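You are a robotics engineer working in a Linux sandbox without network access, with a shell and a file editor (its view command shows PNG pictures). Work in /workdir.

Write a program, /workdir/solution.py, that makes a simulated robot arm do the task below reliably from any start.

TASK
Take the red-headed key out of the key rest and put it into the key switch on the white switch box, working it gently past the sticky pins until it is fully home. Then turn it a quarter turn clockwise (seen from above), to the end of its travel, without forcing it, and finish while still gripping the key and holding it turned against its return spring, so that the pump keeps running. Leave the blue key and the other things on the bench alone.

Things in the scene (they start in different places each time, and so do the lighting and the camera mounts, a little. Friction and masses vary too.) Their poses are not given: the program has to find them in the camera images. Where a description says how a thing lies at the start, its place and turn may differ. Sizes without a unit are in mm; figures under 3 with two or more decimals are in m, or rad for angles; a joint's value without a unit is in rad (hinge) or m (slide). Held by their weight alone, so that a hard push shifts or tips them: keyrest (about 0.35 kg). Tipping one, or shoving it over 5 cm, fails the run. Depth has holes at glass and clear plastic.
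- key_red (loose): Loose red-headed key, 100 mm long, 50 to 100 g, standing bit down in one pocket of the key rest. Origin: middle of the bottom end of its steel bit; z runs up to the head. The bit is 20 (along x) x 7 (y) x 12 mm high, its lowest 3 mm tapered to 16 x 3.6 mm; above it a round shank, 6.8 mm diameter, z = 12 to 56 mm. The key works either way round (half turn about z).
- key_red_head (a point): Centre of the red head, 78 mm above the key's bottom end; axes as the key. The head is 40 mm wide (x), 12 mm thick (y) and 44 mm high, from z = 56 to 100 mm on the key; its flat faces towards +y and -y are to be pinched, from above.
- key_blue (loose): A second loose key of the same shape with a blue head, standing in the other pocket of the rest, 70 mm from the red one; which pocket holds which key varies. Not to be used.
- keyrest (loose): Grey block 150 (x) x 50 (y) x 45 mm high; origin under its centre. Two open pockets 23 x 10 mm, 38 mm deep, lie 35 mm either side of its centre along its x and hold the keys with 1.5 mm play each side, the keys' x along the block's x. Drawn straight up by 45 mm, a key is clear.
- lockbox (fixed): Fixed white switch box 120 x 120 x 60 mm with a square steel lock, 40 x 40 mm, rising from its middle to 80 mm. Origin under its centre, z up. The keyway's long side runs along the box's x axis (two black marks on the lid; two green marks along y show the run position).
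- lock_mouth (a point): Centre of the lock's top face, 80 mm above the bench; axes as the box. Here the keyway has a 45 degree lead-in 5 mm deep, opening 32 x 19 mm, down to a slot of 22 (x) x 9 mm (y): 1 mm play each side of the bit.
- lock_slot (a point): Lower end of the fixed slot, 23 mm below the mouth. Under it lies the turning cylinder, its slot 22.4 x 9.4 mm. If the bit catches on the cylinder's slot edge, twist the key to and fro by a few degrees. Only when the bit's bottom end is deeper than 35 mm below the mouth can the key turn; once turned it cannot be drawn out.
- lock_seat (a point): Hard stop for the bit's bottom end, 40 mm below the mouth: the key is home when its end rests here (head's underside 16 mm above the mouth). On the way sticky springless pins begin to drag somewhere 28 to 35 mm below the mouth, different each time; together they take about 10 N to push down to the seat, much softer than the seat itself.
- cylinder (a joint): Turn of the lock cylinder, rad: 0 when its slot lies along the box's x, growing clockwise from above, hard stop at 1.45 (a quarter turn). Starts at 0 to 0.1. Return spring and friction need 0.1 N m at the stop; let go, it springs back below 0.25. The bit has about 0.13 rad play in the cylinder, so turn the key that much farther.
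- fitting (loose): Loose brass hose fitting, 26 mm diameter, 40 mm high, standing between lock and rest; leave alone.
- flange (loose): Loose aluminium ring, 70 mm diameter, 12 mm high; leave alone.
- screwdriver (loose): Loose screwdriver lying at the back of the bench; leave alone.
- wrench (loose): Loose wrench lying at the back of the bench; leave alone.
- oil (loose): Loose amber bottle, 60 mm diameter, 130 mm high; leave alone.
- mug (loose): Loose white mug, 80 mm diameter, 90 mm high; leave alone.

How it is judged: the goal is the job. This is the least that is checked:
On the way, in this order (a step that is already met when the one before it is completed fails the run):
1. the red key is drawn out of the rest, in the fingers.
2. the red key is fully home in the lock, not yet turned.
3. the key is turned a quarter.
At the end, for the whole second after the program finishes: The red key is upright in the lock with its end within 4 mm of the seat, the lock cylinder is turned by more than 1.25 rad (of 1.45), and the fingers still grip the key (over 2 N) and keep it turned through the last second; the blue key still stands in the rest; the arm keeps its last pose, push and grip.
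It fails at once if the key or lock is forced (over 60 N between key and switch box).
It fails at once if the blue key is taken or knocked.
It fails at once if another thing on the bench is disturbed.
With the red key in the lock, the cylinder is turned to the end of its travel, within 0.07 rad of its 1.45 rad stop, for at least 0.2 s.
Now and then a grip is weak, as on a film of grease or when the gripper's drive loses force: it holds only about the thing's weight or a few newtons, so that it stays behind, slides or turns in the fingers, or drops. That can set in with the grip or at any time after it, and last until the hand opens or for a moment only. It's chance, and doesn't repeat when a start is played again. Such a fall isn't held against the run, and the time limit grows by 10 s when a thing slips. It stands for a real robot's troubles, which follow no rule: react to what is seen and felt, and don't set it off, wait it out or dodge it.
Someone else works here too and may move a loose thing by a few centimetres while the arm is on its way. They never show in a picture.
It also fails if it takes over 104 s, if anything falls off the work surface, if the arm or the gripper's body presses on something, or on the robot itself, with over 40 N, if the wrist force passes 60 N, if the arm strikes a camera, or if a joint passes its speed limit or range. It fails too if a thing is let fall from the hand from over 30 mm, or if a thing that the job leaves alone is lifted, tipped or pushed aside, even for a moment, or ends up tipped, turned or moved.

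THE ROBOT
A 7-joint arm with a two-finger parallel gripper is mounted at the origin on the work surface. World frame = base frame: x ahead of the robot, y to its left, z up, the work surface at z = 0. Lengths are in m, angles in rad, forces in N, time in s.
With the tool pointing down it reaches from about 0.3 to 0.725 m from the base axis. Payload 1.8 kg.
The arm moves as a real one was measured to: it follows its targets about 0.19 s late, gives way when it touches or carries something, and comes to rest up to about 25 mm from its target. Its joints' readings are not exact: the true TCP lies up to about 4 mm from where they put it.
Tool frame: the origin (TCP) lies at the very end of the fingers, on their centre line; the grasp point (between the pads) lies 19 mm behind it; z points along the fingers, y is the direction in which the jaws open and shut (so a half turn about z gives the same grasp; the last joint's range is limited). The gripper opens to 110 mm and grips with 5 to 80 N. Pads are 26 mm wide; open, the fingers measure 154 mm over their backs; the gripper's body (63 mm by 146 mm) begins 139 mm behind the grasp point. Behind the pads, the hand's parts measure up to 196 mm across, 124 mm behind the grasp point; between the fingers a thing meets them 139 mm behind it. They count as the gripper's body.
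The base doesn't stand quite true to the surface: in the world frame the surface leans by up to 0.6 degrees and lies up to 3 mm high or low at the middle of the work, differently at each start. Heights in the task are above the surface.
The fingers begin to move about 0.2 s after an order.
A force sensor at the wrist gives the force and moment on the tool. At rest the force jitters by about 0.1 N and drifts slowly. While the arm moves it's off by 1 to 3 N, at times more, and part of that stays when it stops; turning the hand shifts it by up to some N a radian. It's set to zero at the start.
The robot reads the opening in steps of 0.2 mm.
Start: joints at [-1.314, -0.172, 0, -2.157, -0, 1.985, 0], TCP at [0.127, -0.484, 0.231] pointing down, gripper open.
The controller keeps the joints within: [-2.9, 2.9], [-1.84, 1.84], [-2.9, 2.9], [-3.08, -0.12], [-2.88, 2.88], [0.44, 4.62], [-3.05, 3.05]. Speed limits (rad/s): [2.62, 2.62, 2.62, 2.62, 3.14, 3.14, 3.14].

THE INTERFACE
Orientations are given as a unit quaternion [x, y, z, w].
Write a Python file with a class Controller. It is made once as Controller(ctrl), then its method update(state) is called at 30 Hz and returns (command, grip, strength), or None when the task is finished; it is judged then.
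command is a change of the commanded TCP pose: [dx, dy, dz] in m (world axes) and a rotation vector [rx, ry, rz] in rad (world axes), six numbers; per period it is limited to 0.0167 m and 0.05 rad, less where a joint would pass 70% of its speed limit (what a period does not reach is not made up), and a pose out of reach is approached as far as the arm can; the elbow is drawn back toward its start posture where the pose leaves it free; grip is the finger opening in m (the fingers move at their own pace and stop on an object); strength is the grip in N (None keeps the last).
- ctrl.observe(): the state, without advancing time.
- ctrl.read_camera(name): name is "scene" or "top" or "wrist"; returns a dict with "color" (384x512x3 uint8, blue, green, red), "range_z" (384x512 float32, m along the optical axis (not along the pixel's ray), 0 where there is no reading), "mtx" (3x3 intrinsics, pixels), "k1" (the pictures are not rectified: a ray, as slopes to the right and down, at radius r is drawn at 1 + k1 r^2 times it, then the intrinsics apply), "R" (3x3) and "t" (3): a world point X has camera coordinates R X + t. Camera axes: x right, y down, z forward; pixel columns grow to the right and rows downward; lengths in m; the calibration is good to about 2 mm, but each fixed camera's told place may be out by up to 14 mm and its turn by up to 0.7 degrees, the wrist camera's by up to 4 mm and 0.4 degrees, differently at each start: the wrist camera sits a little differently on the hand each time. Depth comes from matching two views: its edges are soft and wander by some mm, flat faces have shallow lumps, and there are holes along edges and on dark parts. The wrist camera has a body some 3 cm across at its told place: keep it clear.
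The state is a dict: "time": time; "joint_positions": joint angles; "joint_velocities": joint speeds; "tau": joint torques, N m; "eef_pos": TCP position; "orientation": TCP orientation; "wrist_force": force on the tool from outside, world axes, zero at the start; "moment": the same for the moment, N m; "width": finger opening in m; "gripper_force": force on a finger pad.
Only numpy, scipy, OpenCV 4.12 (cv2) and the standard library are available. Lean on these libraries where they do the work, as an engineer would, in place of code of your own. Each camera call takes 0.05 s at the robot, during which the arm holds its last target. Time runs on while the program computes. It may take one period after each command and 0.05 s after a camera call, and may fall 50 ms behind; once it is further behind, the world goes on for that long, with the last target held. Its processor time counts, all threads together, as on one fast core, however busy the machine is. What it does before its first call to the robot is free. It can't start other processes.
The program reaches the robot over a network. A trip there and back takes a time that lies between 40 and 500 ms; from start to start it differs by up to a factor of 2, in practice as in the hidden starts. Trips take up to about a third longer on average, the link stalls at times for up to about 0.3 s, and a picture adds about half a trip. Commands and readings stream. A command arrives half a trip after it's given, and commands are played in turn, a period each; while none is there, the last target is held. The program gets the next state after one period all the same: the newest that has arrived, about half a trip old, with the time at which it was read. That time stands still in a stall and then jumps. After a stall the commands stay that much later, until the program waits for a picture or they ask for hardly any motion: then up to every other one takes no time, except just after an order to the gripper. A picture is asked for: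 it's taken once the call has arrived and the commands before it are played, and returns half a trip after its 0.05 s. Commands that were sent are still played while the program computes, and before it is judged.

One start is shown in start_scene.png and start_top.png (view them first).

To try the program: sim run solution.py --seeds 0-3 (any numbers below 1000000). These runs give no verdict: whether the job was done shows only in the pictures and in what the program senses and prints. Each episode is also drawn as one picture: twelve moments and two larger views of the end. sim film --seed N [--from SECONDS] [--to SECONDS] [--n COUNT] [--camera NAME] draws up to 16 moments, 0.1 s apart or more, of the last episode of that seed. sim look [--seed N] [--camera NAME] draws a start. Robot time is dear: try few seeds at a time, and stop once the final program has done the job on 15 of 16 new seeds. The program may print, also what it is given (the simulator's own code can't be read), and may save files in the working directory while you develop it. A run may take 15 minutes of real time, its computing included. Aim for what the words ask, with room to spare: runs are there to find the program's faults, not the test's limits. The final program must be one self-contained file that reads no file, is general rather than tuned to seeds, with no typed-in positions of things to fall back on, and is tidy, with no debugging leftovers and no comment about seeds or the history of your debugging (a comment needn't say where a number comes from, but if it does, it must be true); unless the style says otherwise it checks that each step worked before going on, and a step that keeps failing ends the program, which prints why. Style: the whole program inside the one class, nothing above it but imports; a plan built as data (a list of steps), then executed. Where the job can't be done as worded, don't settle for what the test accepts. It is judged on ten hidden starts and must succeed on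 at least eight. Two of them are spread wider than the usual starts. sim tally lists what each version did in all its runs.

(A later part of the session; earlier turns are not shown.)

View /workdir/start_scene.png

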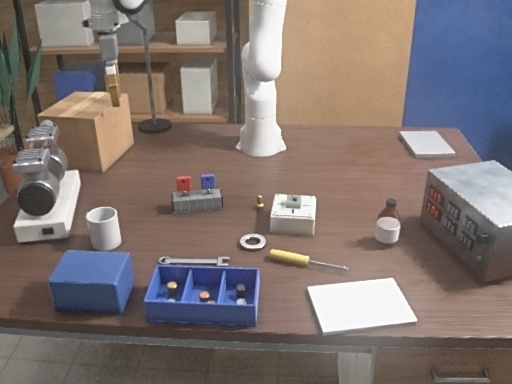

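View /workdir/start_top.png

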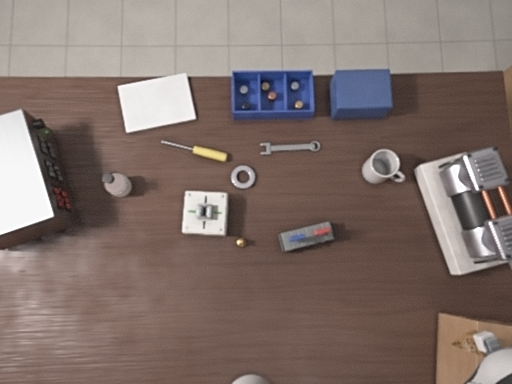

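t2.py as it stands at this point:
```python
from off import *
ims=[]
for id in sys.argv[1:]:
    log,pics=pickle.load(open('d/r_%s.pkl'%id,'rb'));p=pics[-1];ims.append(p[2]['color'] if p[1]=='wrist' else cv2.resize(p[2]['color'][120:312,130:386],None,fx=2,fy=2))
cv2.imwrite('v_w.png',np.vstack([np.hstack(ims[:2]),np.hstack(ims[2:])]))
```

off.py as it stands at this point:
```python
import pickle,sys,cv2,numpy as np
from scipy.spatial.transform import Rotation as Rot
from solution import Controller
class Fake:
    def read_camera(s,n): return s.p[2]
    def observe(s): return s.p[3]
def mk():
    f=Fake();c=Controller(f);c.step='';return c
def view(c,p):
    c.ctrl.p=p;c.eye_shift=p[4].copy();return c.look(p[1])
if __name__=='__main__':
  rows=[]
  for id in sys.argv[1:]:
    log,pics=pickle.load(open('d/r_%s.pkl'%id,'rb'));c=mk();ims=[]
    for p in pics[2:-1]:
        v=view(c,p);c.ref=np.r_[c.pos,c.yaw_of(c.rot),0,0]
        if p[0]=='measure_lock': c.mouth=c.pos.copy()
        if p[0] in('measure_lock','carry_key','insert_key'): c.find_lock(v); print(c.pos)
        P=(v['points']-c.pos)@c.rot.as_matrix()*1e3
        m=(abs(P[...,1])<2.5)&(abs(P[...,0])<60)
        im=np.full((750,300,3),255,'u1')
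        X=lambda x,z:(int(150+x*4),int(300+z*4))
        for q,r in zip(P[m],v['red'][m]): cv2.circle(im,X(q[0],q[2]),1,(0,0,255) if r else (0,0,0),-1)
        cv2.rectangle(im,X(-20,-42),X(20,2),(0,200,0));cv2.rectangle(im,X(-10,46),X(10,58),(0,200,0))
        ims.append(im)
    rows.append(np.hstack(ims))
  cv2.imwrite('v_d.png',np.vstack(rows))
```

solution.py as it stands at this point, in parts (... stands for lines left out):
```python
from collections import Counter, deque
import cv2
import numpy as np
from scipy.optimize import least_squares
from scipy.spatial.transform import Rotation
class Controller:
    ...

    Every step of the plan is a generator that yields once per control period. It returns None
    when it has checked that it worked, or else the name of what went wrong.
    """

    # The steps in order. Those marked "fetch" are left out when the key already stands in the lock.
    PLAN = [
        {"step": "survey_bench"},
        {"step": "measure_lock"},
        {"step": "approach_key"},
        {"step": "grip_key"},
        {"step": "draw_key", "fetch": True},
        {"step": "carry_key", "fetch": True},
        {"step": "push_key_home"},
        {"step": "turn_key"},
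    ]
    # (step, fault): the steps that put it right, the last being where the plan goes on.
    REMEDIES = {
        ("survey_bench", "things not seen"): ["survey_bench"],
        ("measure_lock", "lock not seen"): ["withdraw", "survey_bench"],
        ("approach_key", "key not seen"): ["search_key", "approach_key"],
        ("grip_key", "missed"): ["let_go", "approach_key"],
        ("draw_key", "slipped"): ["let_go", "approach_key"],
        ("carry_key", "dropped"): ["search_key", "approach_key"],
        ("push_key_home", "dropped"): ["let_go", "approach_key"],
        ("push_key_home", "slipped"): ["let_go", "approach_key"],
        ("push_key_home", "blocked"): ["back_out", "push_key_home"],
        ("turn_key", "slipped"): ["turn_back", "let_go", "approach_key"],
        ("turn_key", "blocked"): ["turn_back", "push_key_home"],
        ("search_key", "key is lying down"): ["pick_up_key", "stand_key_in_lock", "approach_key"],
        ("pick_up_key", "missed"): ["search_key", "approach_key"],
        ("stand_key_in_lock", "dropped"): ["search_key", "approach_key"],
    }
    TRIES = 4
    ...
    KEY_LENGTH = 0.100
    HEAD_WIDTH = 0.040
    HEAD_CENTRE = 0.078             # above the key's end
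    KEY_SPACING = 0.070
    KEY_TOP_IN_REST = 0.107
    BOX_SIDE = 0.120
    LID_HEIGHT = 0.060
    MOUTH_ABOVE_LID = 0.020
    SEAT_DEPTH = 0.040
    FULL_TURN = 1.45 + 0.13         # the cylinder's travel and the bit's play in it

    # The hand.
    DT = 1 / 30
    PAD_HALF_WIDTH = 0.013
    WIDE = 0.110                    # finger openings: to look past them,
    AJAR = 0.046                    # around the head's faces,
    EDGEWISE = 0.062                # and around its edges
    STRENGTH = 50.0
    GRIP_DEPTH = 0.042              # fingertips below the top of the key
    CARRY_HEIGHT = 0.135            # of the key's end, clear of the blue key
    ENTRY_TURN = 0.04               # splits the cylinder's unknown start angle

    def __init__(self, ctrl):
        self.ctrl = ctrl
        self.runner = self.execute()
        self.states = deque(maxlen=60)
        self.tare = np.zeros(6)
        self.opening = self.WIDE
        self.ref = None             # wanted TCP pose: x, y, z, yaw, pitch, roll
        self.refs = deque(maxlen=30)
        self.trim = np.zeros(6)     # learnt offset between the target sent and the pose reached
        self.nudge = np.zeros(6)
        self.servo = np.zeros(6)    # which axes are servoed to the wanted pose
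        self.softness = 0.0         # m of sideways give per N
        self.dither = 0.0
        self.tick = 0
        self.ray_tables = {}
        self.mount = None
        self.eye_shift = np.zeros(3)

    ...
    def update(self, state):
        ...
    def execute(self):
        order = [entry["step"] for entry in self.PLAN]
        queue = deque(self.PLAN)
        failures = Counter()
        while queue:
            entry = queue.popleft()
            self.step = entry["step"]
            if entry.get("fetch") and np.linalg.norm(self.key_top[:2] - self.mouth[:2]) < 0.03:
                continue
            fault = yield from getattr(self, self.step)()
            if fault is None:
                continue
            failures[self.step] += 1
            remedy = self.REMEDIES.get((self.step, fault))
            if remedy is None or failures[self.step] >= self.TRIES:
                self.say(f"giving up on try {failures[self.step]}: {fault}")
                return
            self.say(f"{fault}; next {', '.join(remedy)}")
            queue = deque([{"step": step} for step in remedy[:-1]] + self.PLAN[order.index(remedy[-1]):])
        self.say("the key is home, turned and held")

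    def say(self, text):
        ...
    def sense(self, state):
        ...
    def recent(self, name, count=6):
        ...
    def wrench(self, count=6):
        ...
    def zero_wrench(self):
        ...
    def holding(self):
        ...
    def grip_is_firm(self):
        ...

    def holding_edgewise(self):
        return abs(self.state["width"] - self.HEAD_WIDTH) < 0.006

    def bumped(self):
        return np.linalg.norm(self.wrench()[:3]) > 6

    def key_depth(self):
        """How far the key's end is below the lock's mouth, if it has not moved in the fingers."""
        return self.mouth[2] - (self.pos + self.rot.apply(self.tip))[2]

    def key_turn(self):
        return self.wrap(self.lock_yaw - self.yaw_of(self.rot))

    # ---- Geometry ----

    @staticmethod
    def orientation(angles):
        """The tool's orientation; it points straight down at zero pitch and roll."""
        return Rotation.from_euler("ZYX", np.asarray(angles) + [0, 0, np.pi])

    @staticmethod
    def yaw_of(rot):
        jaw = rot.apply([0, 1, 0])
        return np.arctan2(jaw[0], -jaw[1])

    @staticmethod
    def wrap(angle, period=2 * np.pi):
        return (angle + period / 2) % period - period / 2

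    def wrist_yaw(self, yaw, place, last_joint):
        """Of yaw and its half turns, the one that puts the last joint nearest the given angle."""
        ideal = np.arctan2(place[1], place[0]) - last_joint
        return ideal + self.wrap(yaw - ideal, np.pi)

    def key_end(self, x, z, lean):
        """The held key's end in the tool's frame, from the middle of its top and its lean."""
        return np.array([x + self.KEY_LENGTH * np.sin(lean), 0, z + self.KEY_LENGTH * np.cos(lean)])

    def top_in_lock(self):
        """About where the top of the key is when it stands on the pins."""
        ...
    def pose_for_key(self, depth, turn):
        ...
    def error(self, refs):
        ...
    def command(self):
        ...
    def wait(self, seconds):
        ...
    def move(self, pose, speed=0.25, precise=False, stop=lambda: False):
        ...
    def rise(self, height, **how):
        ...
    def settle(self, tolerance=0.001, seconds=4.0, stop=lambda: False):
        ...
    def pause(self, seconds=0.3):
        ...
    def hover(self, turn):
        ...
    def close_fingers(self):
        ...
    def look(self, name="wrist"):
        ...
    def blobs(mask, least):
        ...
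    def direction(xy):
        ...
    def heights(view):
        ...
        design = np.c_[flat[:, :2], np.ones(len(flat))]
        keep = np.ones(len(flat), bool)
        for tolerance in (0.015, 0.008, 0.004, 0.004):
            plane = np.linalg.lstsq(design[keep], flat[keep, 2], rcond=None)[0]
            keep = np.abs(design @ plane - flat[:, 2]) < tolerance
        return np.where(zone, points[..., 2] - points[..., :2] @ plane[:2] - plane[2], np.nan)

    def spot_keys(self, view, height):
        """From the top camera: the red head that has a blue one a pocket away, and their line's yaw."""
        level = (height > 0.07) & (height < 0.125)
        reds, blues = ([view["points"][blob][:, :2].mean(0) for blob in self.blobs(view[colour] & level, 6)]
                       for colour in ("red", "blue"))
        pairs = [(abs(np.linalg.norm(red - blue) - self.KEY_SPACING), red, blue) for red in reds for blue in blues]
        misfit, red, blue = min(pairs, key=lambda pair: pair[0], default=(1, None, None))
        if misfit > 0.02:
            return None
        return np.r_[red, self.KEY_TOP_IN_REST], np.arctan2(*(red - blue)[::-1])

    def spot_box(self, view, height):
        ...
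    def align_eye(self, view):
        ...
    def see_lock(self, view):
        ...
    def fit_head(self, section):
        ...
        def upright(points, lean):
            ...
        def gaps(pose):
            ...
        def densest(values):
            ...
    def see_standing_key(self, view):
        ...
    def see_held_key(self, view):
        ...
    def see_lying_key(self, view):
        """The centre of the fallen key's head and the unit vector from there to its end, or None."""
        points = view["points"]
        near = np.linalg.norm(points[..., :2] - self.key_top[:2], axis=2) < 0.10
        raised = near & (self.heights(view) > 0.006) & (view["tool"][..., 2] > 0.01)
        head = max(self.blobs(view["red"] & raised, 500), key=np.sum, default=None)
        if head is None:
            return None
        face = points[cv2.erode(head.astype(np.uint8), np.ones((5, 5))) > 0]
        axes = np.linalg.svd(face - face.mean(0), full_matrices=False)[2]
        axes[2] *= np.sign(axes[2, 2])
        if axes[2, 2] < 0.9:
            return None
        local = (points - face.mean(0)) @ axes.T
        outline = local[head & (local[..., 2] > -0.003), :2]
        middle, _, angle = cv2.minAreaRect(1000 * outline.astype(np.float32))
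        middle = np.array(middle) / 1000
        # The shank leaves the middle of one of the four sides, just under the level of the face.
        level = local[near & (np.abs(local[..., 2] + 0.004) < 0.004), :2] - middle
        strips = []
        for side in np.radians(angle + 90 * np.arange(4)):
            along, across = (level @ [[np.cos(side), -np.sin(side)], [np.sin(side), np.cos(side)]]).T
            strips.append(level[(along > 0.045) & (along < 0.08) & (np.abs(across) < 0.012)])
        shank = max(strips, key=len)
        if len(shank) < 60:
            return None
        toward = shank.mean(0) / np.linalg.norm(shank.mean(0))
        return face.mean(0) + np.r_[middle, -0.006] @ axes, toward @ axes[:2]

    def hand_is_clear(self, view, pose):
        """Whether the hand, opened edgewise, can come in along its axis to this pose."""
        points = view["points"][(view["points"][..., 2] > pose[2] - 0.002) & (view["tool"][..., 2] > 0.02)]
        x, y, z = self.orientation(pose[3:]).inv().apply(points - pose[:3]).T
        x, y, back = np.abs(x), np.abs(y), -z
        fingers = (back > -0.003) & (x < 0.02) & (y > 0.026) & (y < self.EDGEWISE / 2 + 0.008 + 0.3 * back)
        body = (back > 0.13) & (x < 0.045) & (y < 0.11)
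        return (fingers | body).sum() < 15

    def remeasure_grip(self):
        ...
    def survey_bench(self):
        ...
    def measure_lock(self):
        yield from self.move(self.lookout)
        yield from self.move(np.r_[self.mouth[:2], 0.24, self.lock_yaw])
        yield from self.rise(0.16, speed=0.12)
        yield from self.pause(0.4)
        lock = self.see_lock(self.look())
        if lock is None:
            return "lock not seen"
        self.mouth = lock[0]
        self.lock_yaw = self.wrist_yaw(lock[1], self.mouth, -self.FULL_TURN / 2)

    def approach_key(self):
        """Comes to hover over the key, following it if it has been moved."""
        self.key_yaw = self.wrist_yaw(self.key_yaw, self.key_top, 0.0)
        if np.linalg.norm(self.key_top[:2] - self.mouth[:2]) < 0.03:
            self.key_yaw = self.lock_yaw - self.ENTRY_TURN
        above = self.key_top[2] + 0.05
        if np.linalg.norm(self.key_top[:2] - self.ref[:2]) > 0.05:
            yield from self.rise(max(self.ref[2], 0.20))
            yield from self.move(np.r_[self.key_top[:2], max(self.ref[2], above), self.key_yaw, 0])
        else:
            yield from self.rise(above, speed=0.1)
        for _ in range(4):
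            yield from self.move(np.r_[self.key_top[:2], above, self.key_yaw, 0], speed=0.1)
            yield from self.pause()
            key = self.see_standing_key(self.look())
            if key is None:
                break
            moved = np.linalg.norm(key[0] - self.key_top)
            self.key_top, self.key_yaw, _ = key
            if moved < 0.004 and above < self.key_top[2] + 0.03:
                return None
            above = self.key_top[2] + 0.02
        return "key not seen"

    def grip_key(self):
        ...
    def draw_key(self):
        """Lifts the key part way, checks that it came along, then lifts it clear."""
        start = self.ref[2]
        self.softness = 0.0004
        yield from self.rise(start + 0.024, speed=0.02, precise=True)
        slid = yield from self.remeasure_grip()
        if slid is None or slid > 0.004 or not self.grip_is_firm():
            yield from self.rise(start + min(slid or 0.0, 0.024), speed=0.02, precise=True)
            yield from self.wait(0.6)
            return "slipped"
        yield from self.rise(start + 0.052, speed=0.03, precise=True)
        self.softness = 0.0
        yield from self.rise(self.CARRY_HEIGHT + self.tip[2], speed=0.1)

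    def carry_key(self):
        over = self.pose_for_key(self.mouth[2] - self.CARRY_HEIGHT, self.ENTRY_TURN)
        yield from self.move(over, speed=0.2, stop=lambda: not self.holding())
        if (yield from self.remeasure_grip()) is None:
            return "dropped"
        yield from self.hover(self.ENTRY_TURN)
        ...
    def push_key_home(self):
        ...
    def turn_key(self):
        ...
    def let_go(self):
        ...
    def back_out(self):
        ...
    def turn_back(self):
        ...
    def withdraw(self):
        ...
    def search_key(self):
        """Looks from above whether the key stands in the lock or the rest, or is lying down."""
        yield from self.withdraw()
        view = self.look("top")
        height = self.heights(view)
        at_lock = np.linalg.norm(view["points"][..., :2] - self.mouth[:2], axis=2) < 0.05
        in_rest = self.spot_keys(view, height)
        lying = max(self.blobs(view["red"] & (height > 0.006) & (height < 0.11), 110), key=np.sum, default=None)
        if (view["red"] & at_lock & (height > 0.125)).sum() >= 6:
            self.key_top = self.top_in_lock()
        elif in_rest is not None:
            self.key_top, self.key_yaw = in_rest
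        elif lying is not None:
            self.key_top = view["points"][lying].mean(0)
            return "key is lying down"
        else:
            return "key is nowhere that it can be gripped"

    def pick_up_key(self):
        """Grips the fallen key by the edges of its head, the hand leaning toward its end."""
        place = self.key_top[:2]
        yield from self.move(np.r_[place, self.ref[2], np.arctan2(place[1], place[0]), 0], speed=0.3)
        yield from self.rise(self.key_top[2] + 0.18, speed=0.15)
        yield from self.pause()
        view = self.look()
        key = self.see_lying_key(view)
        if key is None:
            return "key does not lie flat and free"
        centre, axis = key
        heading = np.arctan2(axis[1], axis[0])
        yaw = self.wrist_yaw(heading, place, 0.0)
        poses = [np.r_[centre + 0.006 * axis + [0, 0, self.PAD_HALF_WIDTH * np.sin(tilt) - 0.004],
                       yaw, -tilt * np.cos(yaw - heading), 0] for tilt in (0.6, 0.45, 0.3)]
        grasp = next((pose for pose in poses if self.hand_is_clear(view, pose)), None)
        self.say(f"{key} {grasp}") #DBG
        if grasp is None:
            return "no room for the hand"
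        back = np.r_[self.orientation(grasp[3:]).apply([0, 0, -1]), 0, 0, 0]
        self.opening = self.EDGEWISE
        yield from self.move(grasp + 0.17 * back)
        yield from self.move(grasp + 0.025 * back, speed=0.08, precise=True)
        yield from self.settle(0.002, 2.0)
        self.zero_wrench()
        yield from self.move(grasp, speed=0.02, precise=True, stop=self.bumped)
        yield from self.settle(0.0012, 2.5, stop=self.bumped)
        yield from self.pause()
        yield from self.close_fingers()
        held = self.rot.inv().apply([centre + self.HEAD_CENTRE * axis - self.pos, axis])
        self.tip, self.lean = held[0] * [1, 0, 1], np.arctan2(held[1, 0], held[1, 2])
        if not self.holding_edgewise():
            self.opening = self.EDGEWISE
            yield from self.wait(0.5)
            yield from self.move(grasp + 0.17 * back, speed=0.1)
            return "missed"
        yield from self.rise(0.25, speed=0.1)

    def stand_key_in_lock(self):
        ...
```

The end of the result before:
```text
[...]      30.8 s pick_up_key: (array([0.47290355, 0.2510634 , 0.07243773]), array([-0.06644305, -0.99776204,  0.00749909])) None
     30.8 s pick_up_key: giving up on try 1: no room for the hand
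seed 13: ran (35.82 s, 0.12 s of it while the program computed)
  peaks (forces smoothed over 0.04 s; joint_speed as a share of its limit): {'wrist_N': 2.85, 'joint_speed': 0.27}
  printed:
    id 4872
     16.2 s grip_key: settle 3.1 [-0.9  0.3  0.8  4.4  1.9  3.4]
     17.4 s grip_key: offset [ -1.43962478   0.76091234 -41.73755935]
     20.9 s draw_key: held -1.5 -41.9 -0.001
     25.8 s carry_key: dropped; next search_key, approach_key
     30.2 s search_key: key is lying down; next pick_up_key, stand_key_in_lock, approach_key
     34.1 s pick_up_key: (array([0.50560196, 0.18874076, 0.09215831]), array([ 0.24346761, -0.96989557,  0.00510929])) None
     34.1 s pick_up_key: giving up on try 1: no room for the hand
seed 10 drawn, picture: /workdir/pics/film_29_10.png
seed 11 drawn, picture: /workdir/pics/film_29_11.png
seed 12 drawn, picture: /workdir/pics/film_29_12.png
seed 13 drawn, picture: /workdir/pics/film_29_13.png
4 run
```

```bash
cd /workdir; python3 t2.py 13569 4872 13569 4872; sim film --seed 11 --from 38 --to 68 --n 16
```

View /workdir/v_w.png

```text
picture: /workdir/pics/part_0_11.png
```

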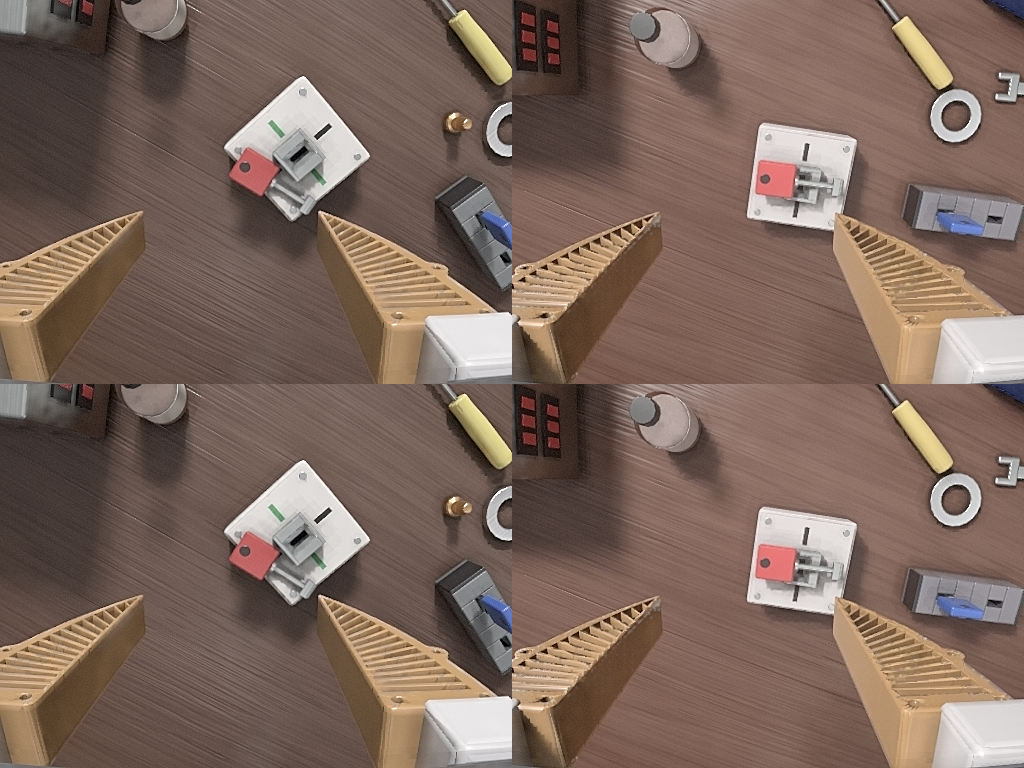

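```bash
cd /workdir; cat > t4.py <<'E'
from off import *
log,pics=pickle.load(open('d/r_4872.pkl','rb'));c=mk();view(c,pics[1]);c.key_top=np.array([.515,.2,.09])
v=view(c,pics[-1]);centre,axis=c.see_lying_key(v);h=np.arctan2(axis[1],axis[0])
for tilt in(.6,.45,.3):
    pose=np.r_[centre+.006*axis+[0,0,.013*np.sin(tilt)-.004],h,-tilt,0]
    m=(v["points"][..., 2] > pose[2] - 0.002) & (v["tool"][..., 2] > 0.02);points = v["points"][m]
    x, y, z = c.orientation(pose[3:]).inv().apply(points - pose[:3]).T
    x, y, back = np.abs(x), np.abs(y), -z
    fingers = (back > -0.003) & (x < 0.02) & (y > 0.026) & (y < c.EDGEWISE / 2 + 0.008 + 0.3 * back)
    body = (back > 0.13) & (x < 0.045) & (y < 0.11)
    print(fingers.sum(),body.sum(),np.argwhere(m)[fingers|body][::6].tolist(),v['tool'][m][fingers|body][::10].round(3))
E
python3 t4.py
```

View /workdir/pics/part_0_11.png

```text
10 50 [[212, 143], [215, 136], [220, 147], [230, 148], [234, 149], [239, 149], [243, 149], [267, 139], [291, 123]] [[-0.01  -0.083  0.076]
 [ 0.    -0.066  0.029]
 [-0.038 -0.088  0.106]
 [-0.014 -0.063  0.021]
 [-0.02  -0.063  0.022]]
3 36 [[212, 144], [215, 146], [222, 116], [232, 148], [241, 149], [247, 149]] [[-0.005 -0.077  0.059]
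 [ 0.001 -0.064  0.024]
 [-0.014 -0.065  0.03 ]
 [-0.02  -0.063  0.022]]
0 26 [[213, 142], [216, 146], [229, 148], [239, 149], [247, 149]] [[ 0.002 -0.07   0.033]
 [-0.007 -0.064  0.027]
 [-0.019 -0.065  0.03 ]]
```

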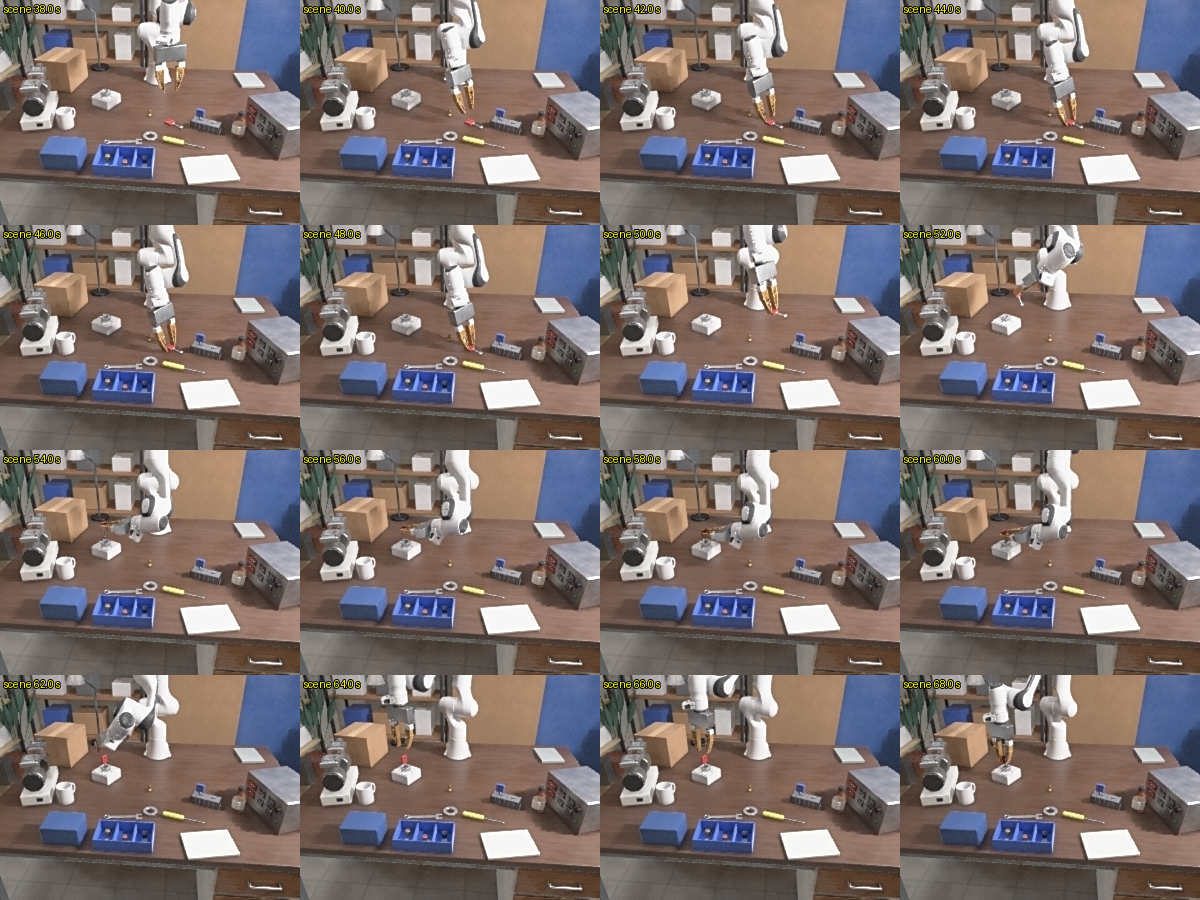

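```bash
cd /workdir; python3 - <<'E'
exec(open('ed.py').read())
rep('''        points = view["points"][(view["points"][..., 2] > pose[2] - 0.002) & (view["tool"][..., 2] > 0.02)]
''','''        points = view["points"][(view["points"][..., 2] > pose[2] - 0.002) & self.past_fingers(view)]
''')
rep('''(self.heights(view) > 0.006) & (view["tool"][..., 2] > 0.01)''','''(self.heights(view) > 0.006) & self.past_fingers(view)''')
rep('''        body = (back > 0.13) & (x < 0.045) & (y < 0.11)
        return (fingers | body).sum() < 15
''','''        body = (back > 0.13) & (x < 0.045) & (y < 0.11)
        camera = np.linalg.norm(local - self.mount[1], axis=1) < 0.04
        return (fingers | body | camera).sum() < 15
''')
rep('''        x, y, z = self.orientation(pose[3:]).inv().apply(points - pose[:3]).T
        x, y, back = np.abs(x), np.abs(y), -z
''','''        local = self.orientation(pose[3:]).inv().apply(points - pose[:3])
        x, y, back = np.abs(local[:, 0]), np.abs(local[:, 1]), -local[:, 2]
''')
rep('''    def spot_keys(''','''    @staticmethod
    def past_fingers(view):
        """The pixels well clear of the hand's own outline, where depth is smeared."""
        return cv2.dilate((view["tool"][..., 2] < 0.02).astype(np.uint8), np.ones((13, 13))) == 0

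    def spot_lying_key(self, view, height):
        """From the top camera: a level red patch the size of the head's face."""
        for blob in self.blobs(view["red"] & (height > 0.006) & (height < 0.11), 80):
            points = view["points"][blob]
            size = np.array(cv2.minAreaRect(1000 * points[:, :2].astype(np.float32))[1]) / 1000
            if (np.abs(size - self.HEAD_WIDTH) < 0.014).all() and points[:, 2].std() < 0.009:
                return points.mean(0)
        return None

    def spot_keys(''')
rep('''max(self.blobs(view["red"] & (height > 0.006) & (height < 0.11), 110), key=np.sum, default=None)''','''self.spot_lying_key(view, height)''')
rep('''view["points"][lying].mean(0)''','lying')
rep('''        place = self.key_top[:2]
        yield from self.move(np.r_[place, self.ref[2], np.arctan2(place[1], place[0]), 0], speed=0.3)
''','''        bearing = np.arctan2(self.key_top[1], self.key_top[0])
        yield from self.move(np.r_[self.key_top[:2], self.ref[2], bearing, 0], speed=0.3)
''')
rep('''        yaw = self.wrist_yaw(heading, place, 0.0)
''','''        # Facing away from the key's end leaves the camera on top later, if the last joint allows it.
        away = self.wrap(heading + np.pi - bearing)
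        yaw = bearing + (away if abs(away) < 2.3 else self.wrap(away, np.pi))
''')
rep('''        yield from self.rise(self.CARRY_HEIGHT + self.tip[2], speed=0.1)

    def carry_key(self):
        over = self.pose_for_key(self.mouth[2] - self.CARRY_HEIGHT, self.ENTRY_TURN)
''','''        yield from self.rise(self.CARRY_HEIGHT + self.tip[2], speed=0.1)
        if (yield from self.remeasure_grip()) is None:
            return "dropped"

    def carry_key(self):
        over = self.pose_for_key(self.mouth[2] - self.CARRY_HEIGHT, self.ENTRY_TURN)
        yield from self.rise(over[2], speed=0.1)
''')
rep('''        ("carry_key", "dropped")''','''        ("draw_key", "dropped"): ["search_key", "approach_key"],
        ("carry_key", "dropped")''')
rep('''            above = self.key_top[2] + 0.02
''','''            if moved > 0.03:
                self.say(f"the key stands {1000 * moved:.0f} mm from where it was last seen")
            above, self.opening = self.key_top[2] + 0.02, self.HALF
''')
rep('''    WIDE = 0.110                    # finger openings: to look past them,
''','''    WIDE, HALF = 0.110, 0.080       # finger openings: to look past them,
''')
rep('''        failures = Counter()
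''','')
s=s.replace(" failures[self.step]"," self.failures[self.step]").replace("{failures[","{self.failures[")
rep('''        self.states = deque''','''        self.failures = Counter()
        self.states = deque''')
rep('''        yield from self.move(self.lookout)
        yield from self.move(np.r_[self.mouth[:2], 0.24, self.lock_yaw])
''','''        """Looks at the lock from close by; each further try does so from another side, in case of glare."""
        yield from self.move(self.lookout)
        yield from self.move(np.r_[self.mouth[:2], 0.24, self.lock_yaw - 0.5 * self.failures[self.step]])
''')
rep('''    def key_depth(self):''','''    def at_lock(self, place):
        return np.linalg.norm(place[:2] - self.mouth[:2]) < 0.03

    def key_depth(self):''')
s=s.replace("np.linalg.norm(self.key_top[:2] - self.mouth[:2]) < 0.03","self.at_lock(self.key_top)")
rep('''        at_lock = np''','''        over_lock = np''');rep('& at_lock &','& over_lock &')
save()
E
cat > t5.py <<'E'
from off import *
import glob
for f in glob.glob('d/r_*'):
    log,pics=pickle.load(open(f,'rb'))
    if pics[1][0]!='survey_bench': continue
    c=mk();v=view(c,pics[0]);h=c.heights(v);k=c.spot_keys(v,h);c.mouth=c.spot_box(v,h)[0];m0=c.mouth.copy();c.key_top=k[0];view(c,pics[1])
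    v=view(c,pics[2]);b,g,r=cv2.split(pics[2][2]['color'].astype('f4'));G=(g-np.maximum(r,b))/(g+10)
    lid=(np.linalg.norm(v['points'][...,:2]-m0[:2],axis=2)<.08)&(abs(v['points'][...,2]-.06)<.012)
    l=c.see_lock(v);v=view(c,pics[3]);c.ref=np.r_[c.pos,c.yaw_of(c.rot),0,0];c.say=lambda t:0;kk=c.see_standing_key(v)
    b,g,r=cv2.split(pics[3][2]['color'].astype('f4'));m=(np.linalg.norm(v['points']-kk[0],axis=2)<.03)&(v['points'][...,2]>kk[0][2]-.03)
    print(f,np.percentile(G[lid],[50,95,99.3]).round(2),'lock',((l[0]-m0)*1e3).round(),'key',((kk[0]-k[0])*1e3).round(),'red',(m&v['red']).sum(),m.sum(),np.percentile((r/np.maximum(g,b))[m],[25,50,90]).round(2),'ly',[c.spot_lying_key(vv,c.heights(vv)) for vv in [view(c,p) for p in pics if p[1]=='top']])
E
python3 t5.py
cat dev.py > weak.py; cat >> weak.py <<'E'
Logged=Controller
class Controller(Logged):
    n=0;over=False
    def update(s,st):
        r=super().update(st)
        if r is None or s.id is None or s.over: return r
        mode={14784:'stay',26361:'turn',27330:'hover',13107:'fall',4872:'drop',35153:'drop',49007:'push'}[s.id]
        trig={'stay':'draw_key','turn':'turn_key','hover':'push_key_home','fall':'draw_key','drop':'carry_key','push':'push_key_home'}[mode]
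        if s.step==trig or s.n: s.n+=1
        if s.n and r[1]>0.02: s.over=True; return r
        if mode=='stay' and s.n: return r[0],0.0135,r[2]
        if mode=='turn' and s.n>70: return r[0],r[1],5
        if mode=='push' and s.n>20: return r[0],0.0125,5
        if mode=='hover' and 1<s.n<14: return r[0],0.03,r[2]
        if mode=='fall' and 62<s.n<75: return r[0],0.03,r[2]
        a=20+s.id%25+9
        if mode=='drop' and a<s.n<a+12: return r[0],0.03,r[2]
        return r
E
sim run weak.py --seeds 0-4 > o.txt;  sim run weak.py --seeds 13 >> o.txt; grep -v -E "key: key \[|turn_key: [0-9]|push_key_home: -?[0-9]|settle|offset" o.txt
```

```text
d/r_7925.pkl [-0.02 -0.    0.23] lock [ 3. -4.  1.] key [ 5. -4. -2.] red 787 834 [1.74 1.82 1.89] ly [None]
d/r_63323.pkl [0.   0.01 0.22] lock [ 5. -0.  6.] key [ 4. -3.  3.] red 807 840 [1.77 1.86 1.95] ly [None]
d/r_14784.pkl [-0.02  0.    0.21] lock [-6. -5.  4.] key [-8. -5.  6.] red 836 920 [1.68 1.78 1.93] ly [None]
d/r_49007.pkl [-0.02 -0.01  0.17] lock [11. -6.  4.] key [10. -4.  2.] red 808 817 [1.77 1.9  1.97] ly [None]
d/r_13107.pkl [-0.02  0.    0.22] lock [1. 9. 2.] key [-1.  6.  1.] red 747 770 [1.75 1.81 1.88] ly [None]
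d/r_35153.pkl [-0.02  0.    0.21] lock [ 5. -3.  0.] key [ 3. -2.  2.] red 827 831 [1.67 1.78 1.85] ly [None, array([0.48736474, 0.02146162, 0.00419675])]
d/r_6121.pkl [-0.02 -0.01  0.18] lock [-8. -6.  2.] key [-10.  -8.   3.] red 717 801 [1.54 1.72 1.8 ] ly [None]
d/r_4052.pkl [-0.02  0.    0.21] lock [13. -6. -2.] key [17. -3. -2.] red 750 762 [1.78 1.96 2.03] ly [None, array([0.50774925, 0.0996645 , 0.00287574])]
d/r_27330.pkl [-0.02  0.    0.21] lock [-12.  -9.  -2.] key [-7. -0.  2.] red 826 857 [1.75 1.94 2.03] ly [None]
d/r_34041.pkl [-0.04 -0.02  0.2 ] lock [ 2. -2.  9.] key [9. 3. 9.] red 786 840 [1.73 1.84 1.94] ly [None]
d/r_26361.pkl [-0.02  0.    0.17] lock [ 13. -22.   3.] key [ 11. -21.   3.] red 740 759 [1.72 1.85 1.92] ly [None]
d/r_13569.pkl [-0.02  0.    0.22] lock [  2. -10.   6.] key [  2. -11.   8.] red 789 815 [1.71 1.84 1.96] ly [None, None]
d/r_4872.pkl [-0.03  0.    0.19] lock [ -7. -10.   6.] key [ -9. -12.   5.] red 734 741 [1.62 1.77 1.86] ly [None, None]
d/r_46326.pkl [-0.01  0.    0.21] lock [4. 2. 2.] key [1. 3. 1.] red 793 827 [1.73 1.86 1.98] ly [None]
seed 0: ran (56.39 s, 0.11 s of it while the program computed)
  peaks (forces smoothed over 0.04 s; joint_speed as a share of its limit): {'wrist_N': 21.43, 'joint_speed': 0.26}
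  printed:
    id 14784
     17.3 s draw_key: held 2.4 -23.9 -0.001
     18.2 s draw_key: slipped; next let_go, approach_key
     28.8 s draw_key: held 1.9 -42.6 -0.015
     31.4 s draw_key: held 1.8 -42.7 -0.012
     35.7 s carry_key: held 1.8 -42.7 -0.017
     45.9 s push_key_home: held 1.9 -42.9 -0.041
     45.9 s push_key_home: key's end 39.8 mm below the mouth after a push of 17 N
     54.4 s turn_key: held 2.3 -42.7 -0.030
     54.7 s turn_key: turned 1.64 rad against 0.19 N m, end 39.8 mm below the mouth
     54.7 s turn_key: the key is home, turned and held
seed 1: ran (67.93 s, 0.05 s of it while the program computed)
  peaks (forces smoothed over 0.04 s; joint_speed as a share of its limit): {'wrist_N': 23.2, 'joint_speed': 0.57}
  printed:
    id 26361
     19.6 s draw_key: held 1.1 -45.1 -0.007
     22.4 s draw_key: held 1.2 -45.2 -0.007
     25.5 s carry_key: held 1.1 -45.1 -0.006
     36.5 s push_key_home: held 1.5 -45.3 -0.027
     36.5 s push_key_home: key's end 40.4 mm below the mouth after a push of 17 N
     39.7 s turn_key: slipped; next turn_back, let_go, approach_key
     56.7 s push_key_home: held 0.6 -42.9 -0.032
     56.7 s push_key_home: key's end 40.4 mm below the mouth after a push of 17 N
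     65.8 s turn_key: held 0.5 -42.8 -0.023
     66.1 s turn_key: turned 1.64 rad against 0.23 N m, end 40.3 mm below the mouth
     66.1 s turn_key: the key is home, turned and held
seed 2: ran (55.82 s, 0.1 s of it while the program computed)
  peaks (forces smoothed over 0.04 s; joint_speed as a share of its limit): {'wrist_N': 20.83, 'joint_speed': 0.28}
  printed:
    id 27330
     19.0 s draw_key: held 0.3 -43.4 0.005
     21.7 s draw_key: held 0.6 -43.4 -0.007
     25.8 s carry_key: held 0.2 -43.5 0.008
     32.1 s push_key_home: held -12.3 -7.5 0.159
     32.1 s push_key_home: key's end 30.6 mm below the mouth after a push of 0 N
     32.1 s push_key_home: slipped; next let_go, approach_key
     45.8 s push_key_home: held -0.8 -41.0 0.127
     45.8 s push_key_home: key's end 40.5 mm below the mouth after a push of 17 N
     53.8 s turn_key: held -0.7 -41.0 0.126
     54.1 s turn_key: turned 1.63 rad against 0.25 N m, end 40.6 mm below the mouth
     54.1 s turn_key: the key is home, turned and held
seed 3: ran (68.82 s, 0.1 s of it while the program computed)
  peaks (forces smoothed over 0.04 s; joint_speed as a share of its limit): {'wrist_N': 21.4, 'joint_speed': 0.44}
  printed:
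    id 13107
     18.9 s draw_key: held -1.7 -44.2 -0.004
     21.6 s draw_key: dropped; next search_key, approach_key
     39.9 s draw_key: held -1.9 -42.4 -0.001
     42.6 s draw_key: held -1.8 -42.4 -0.004
     46.4 s carry_key: held -2.2 -42.4 -0.003
     58.1 s push_key_home: held -1.7 -42.7 -0.023
     58.1 s push_key_home: key's end 40.1 mm below the mouth after a push of 17 N
     66.7 s turn_key: held -1.7 -42.5 -0.024
     67.0 s turn_key: turned 1.64 rad against 0.23 N m, end 40.1 mm below the mouth
     67.0 s turn_key: the key is home, turned and held
seed 4: ran (59.7 s, 0.05 s of it while the program computed)
  peaks (forces smoothed over 0.04 s; joint_speed as a share of its limit): {'wrist_N': 20.48, 'joint_speed': 0.23}
  printed:
    id 49007
     18.9 s draw_key: held 1.5 -42.9 -0.000
     21.4 s draw_key: held 1.9 -42.9 -0.009
     25.0 s carry_key: held 1.5 -43.0 -0.002
     35.0 s push_key_home: held 10.0 -46.7 -0.077
     35.0 s push_key_home: key's end 30.1 mm below the mouth after a push of 1 N
     35.0 s push_key_home: slipped; next let_go, approach_key
     49.3 s push_key_home: held 1.2 -42.1 -0.092
     49.3 s push_key_home: key's end 40.4 mm below the mouth after a push of 17 N
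     57.7 s turn_key: held 0.9 -41.9 -0.084
     58.0 s turn_key: turned 1.64 rad against 0.21 N m, end 40.3 mm below the mouth
     58.0 s turn_key: the key is home, turned and held
seed 0 drawn, picture: /workdir/pics/film_34_0.png
seed 1 drawn, picture: /workdir/pics/film_34_1.png
seed 2 drawn, picture: /workdir/pics/film_34_2.png
seed 3 drawn, picture: /workdir/pics/film_34_3.png
seed 4 drawn, picture: /workdir/pics/film_34_4.png
5 run
seed 13: ran (74.47 s, 0.08 s of it while the program computed)
  peaks (forces smoothed over 0.04 s; joint_speed as a share of its limit): {'wrist_N': 2.45, 'joint_speed': 0.31}
  printed:
    id 4872
     20.9 s draw_key: held -2.0 -41.9 -0.000
     23.7 s draw_key: held -2.2 -41.8 0.013
     26.9 s carry_key: dropped; next search_key, approach_key
     31.4 s search_key: key is lying down; next pick_up_key, stand_key_in_lock, approach_key
     35.4 s pick_up_key: (array([0.51221186, 0.18993372, 0.09223017]), array([ 0.0245937 , -0.99969609,  0.00169672])) [0.51235942 0.18393554 0.0955807  1.59539254 0.6        0.        ]
     46.9 s pick_up_key: missed; next search_key, approach_key
     52.2 s search_key: key is lying down; next pick_up_key, stand_key_in_lock, approach_key
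     56.3 s pick_up_key: (array([0.51246631, 0.19027171, 0.09225688]), array([ 0.02815826, -0.99956373, -0.00891373])) [0.51263526 0.18427433 0.09554375 1.59895942 0.6        0.        ]
     67.6 s pick_up_key: missed; next search_key, approach_key
     72.8 s search_key: giving up on try 3: key is nowhere that it can be gripped
seed 13 drawn, picture: /workdir/pics/film_35_13.png
1 run
/workdir/t5.py:11: RuntimeWarning: divide by zero encountered in divide
  print(f,np.percentile(G[lid],[50,95,99.3]).round(2),'lock',((l[0]-m0)*1e3).round(),'key',((kk[0]-k[0])*1e3).round(),'red',(m&v['red']).sum(),m.sum(),np.percentile((r/np.maximum(g,b))[m],[25,50,90]).round(2),'ly',[c.spot_lying_key(vv,c.heights(vv)) for vv in [view(c,p) for p in pics if p[1]=='top']])
/workdir/t5.py:11: RuntimeWarning: invalid value encountered in divide
  print(f,np.percentile(G[lid],[50,95,99.3]).round(2),'lock',((l[0]-m0)*1e3).round(),'key',((kk[0]-k[0])*1e3).round(),'red',(m&v['red']).sum(),m.sum(),np.percentile((r/np.maximum(g,b))[m],[25,50,90]).round(2),'ly',[c.spot_lying_key(vv,c.heights(vv)) for vv in [view(c,p) for p in pics if p[1]=='top']])
```

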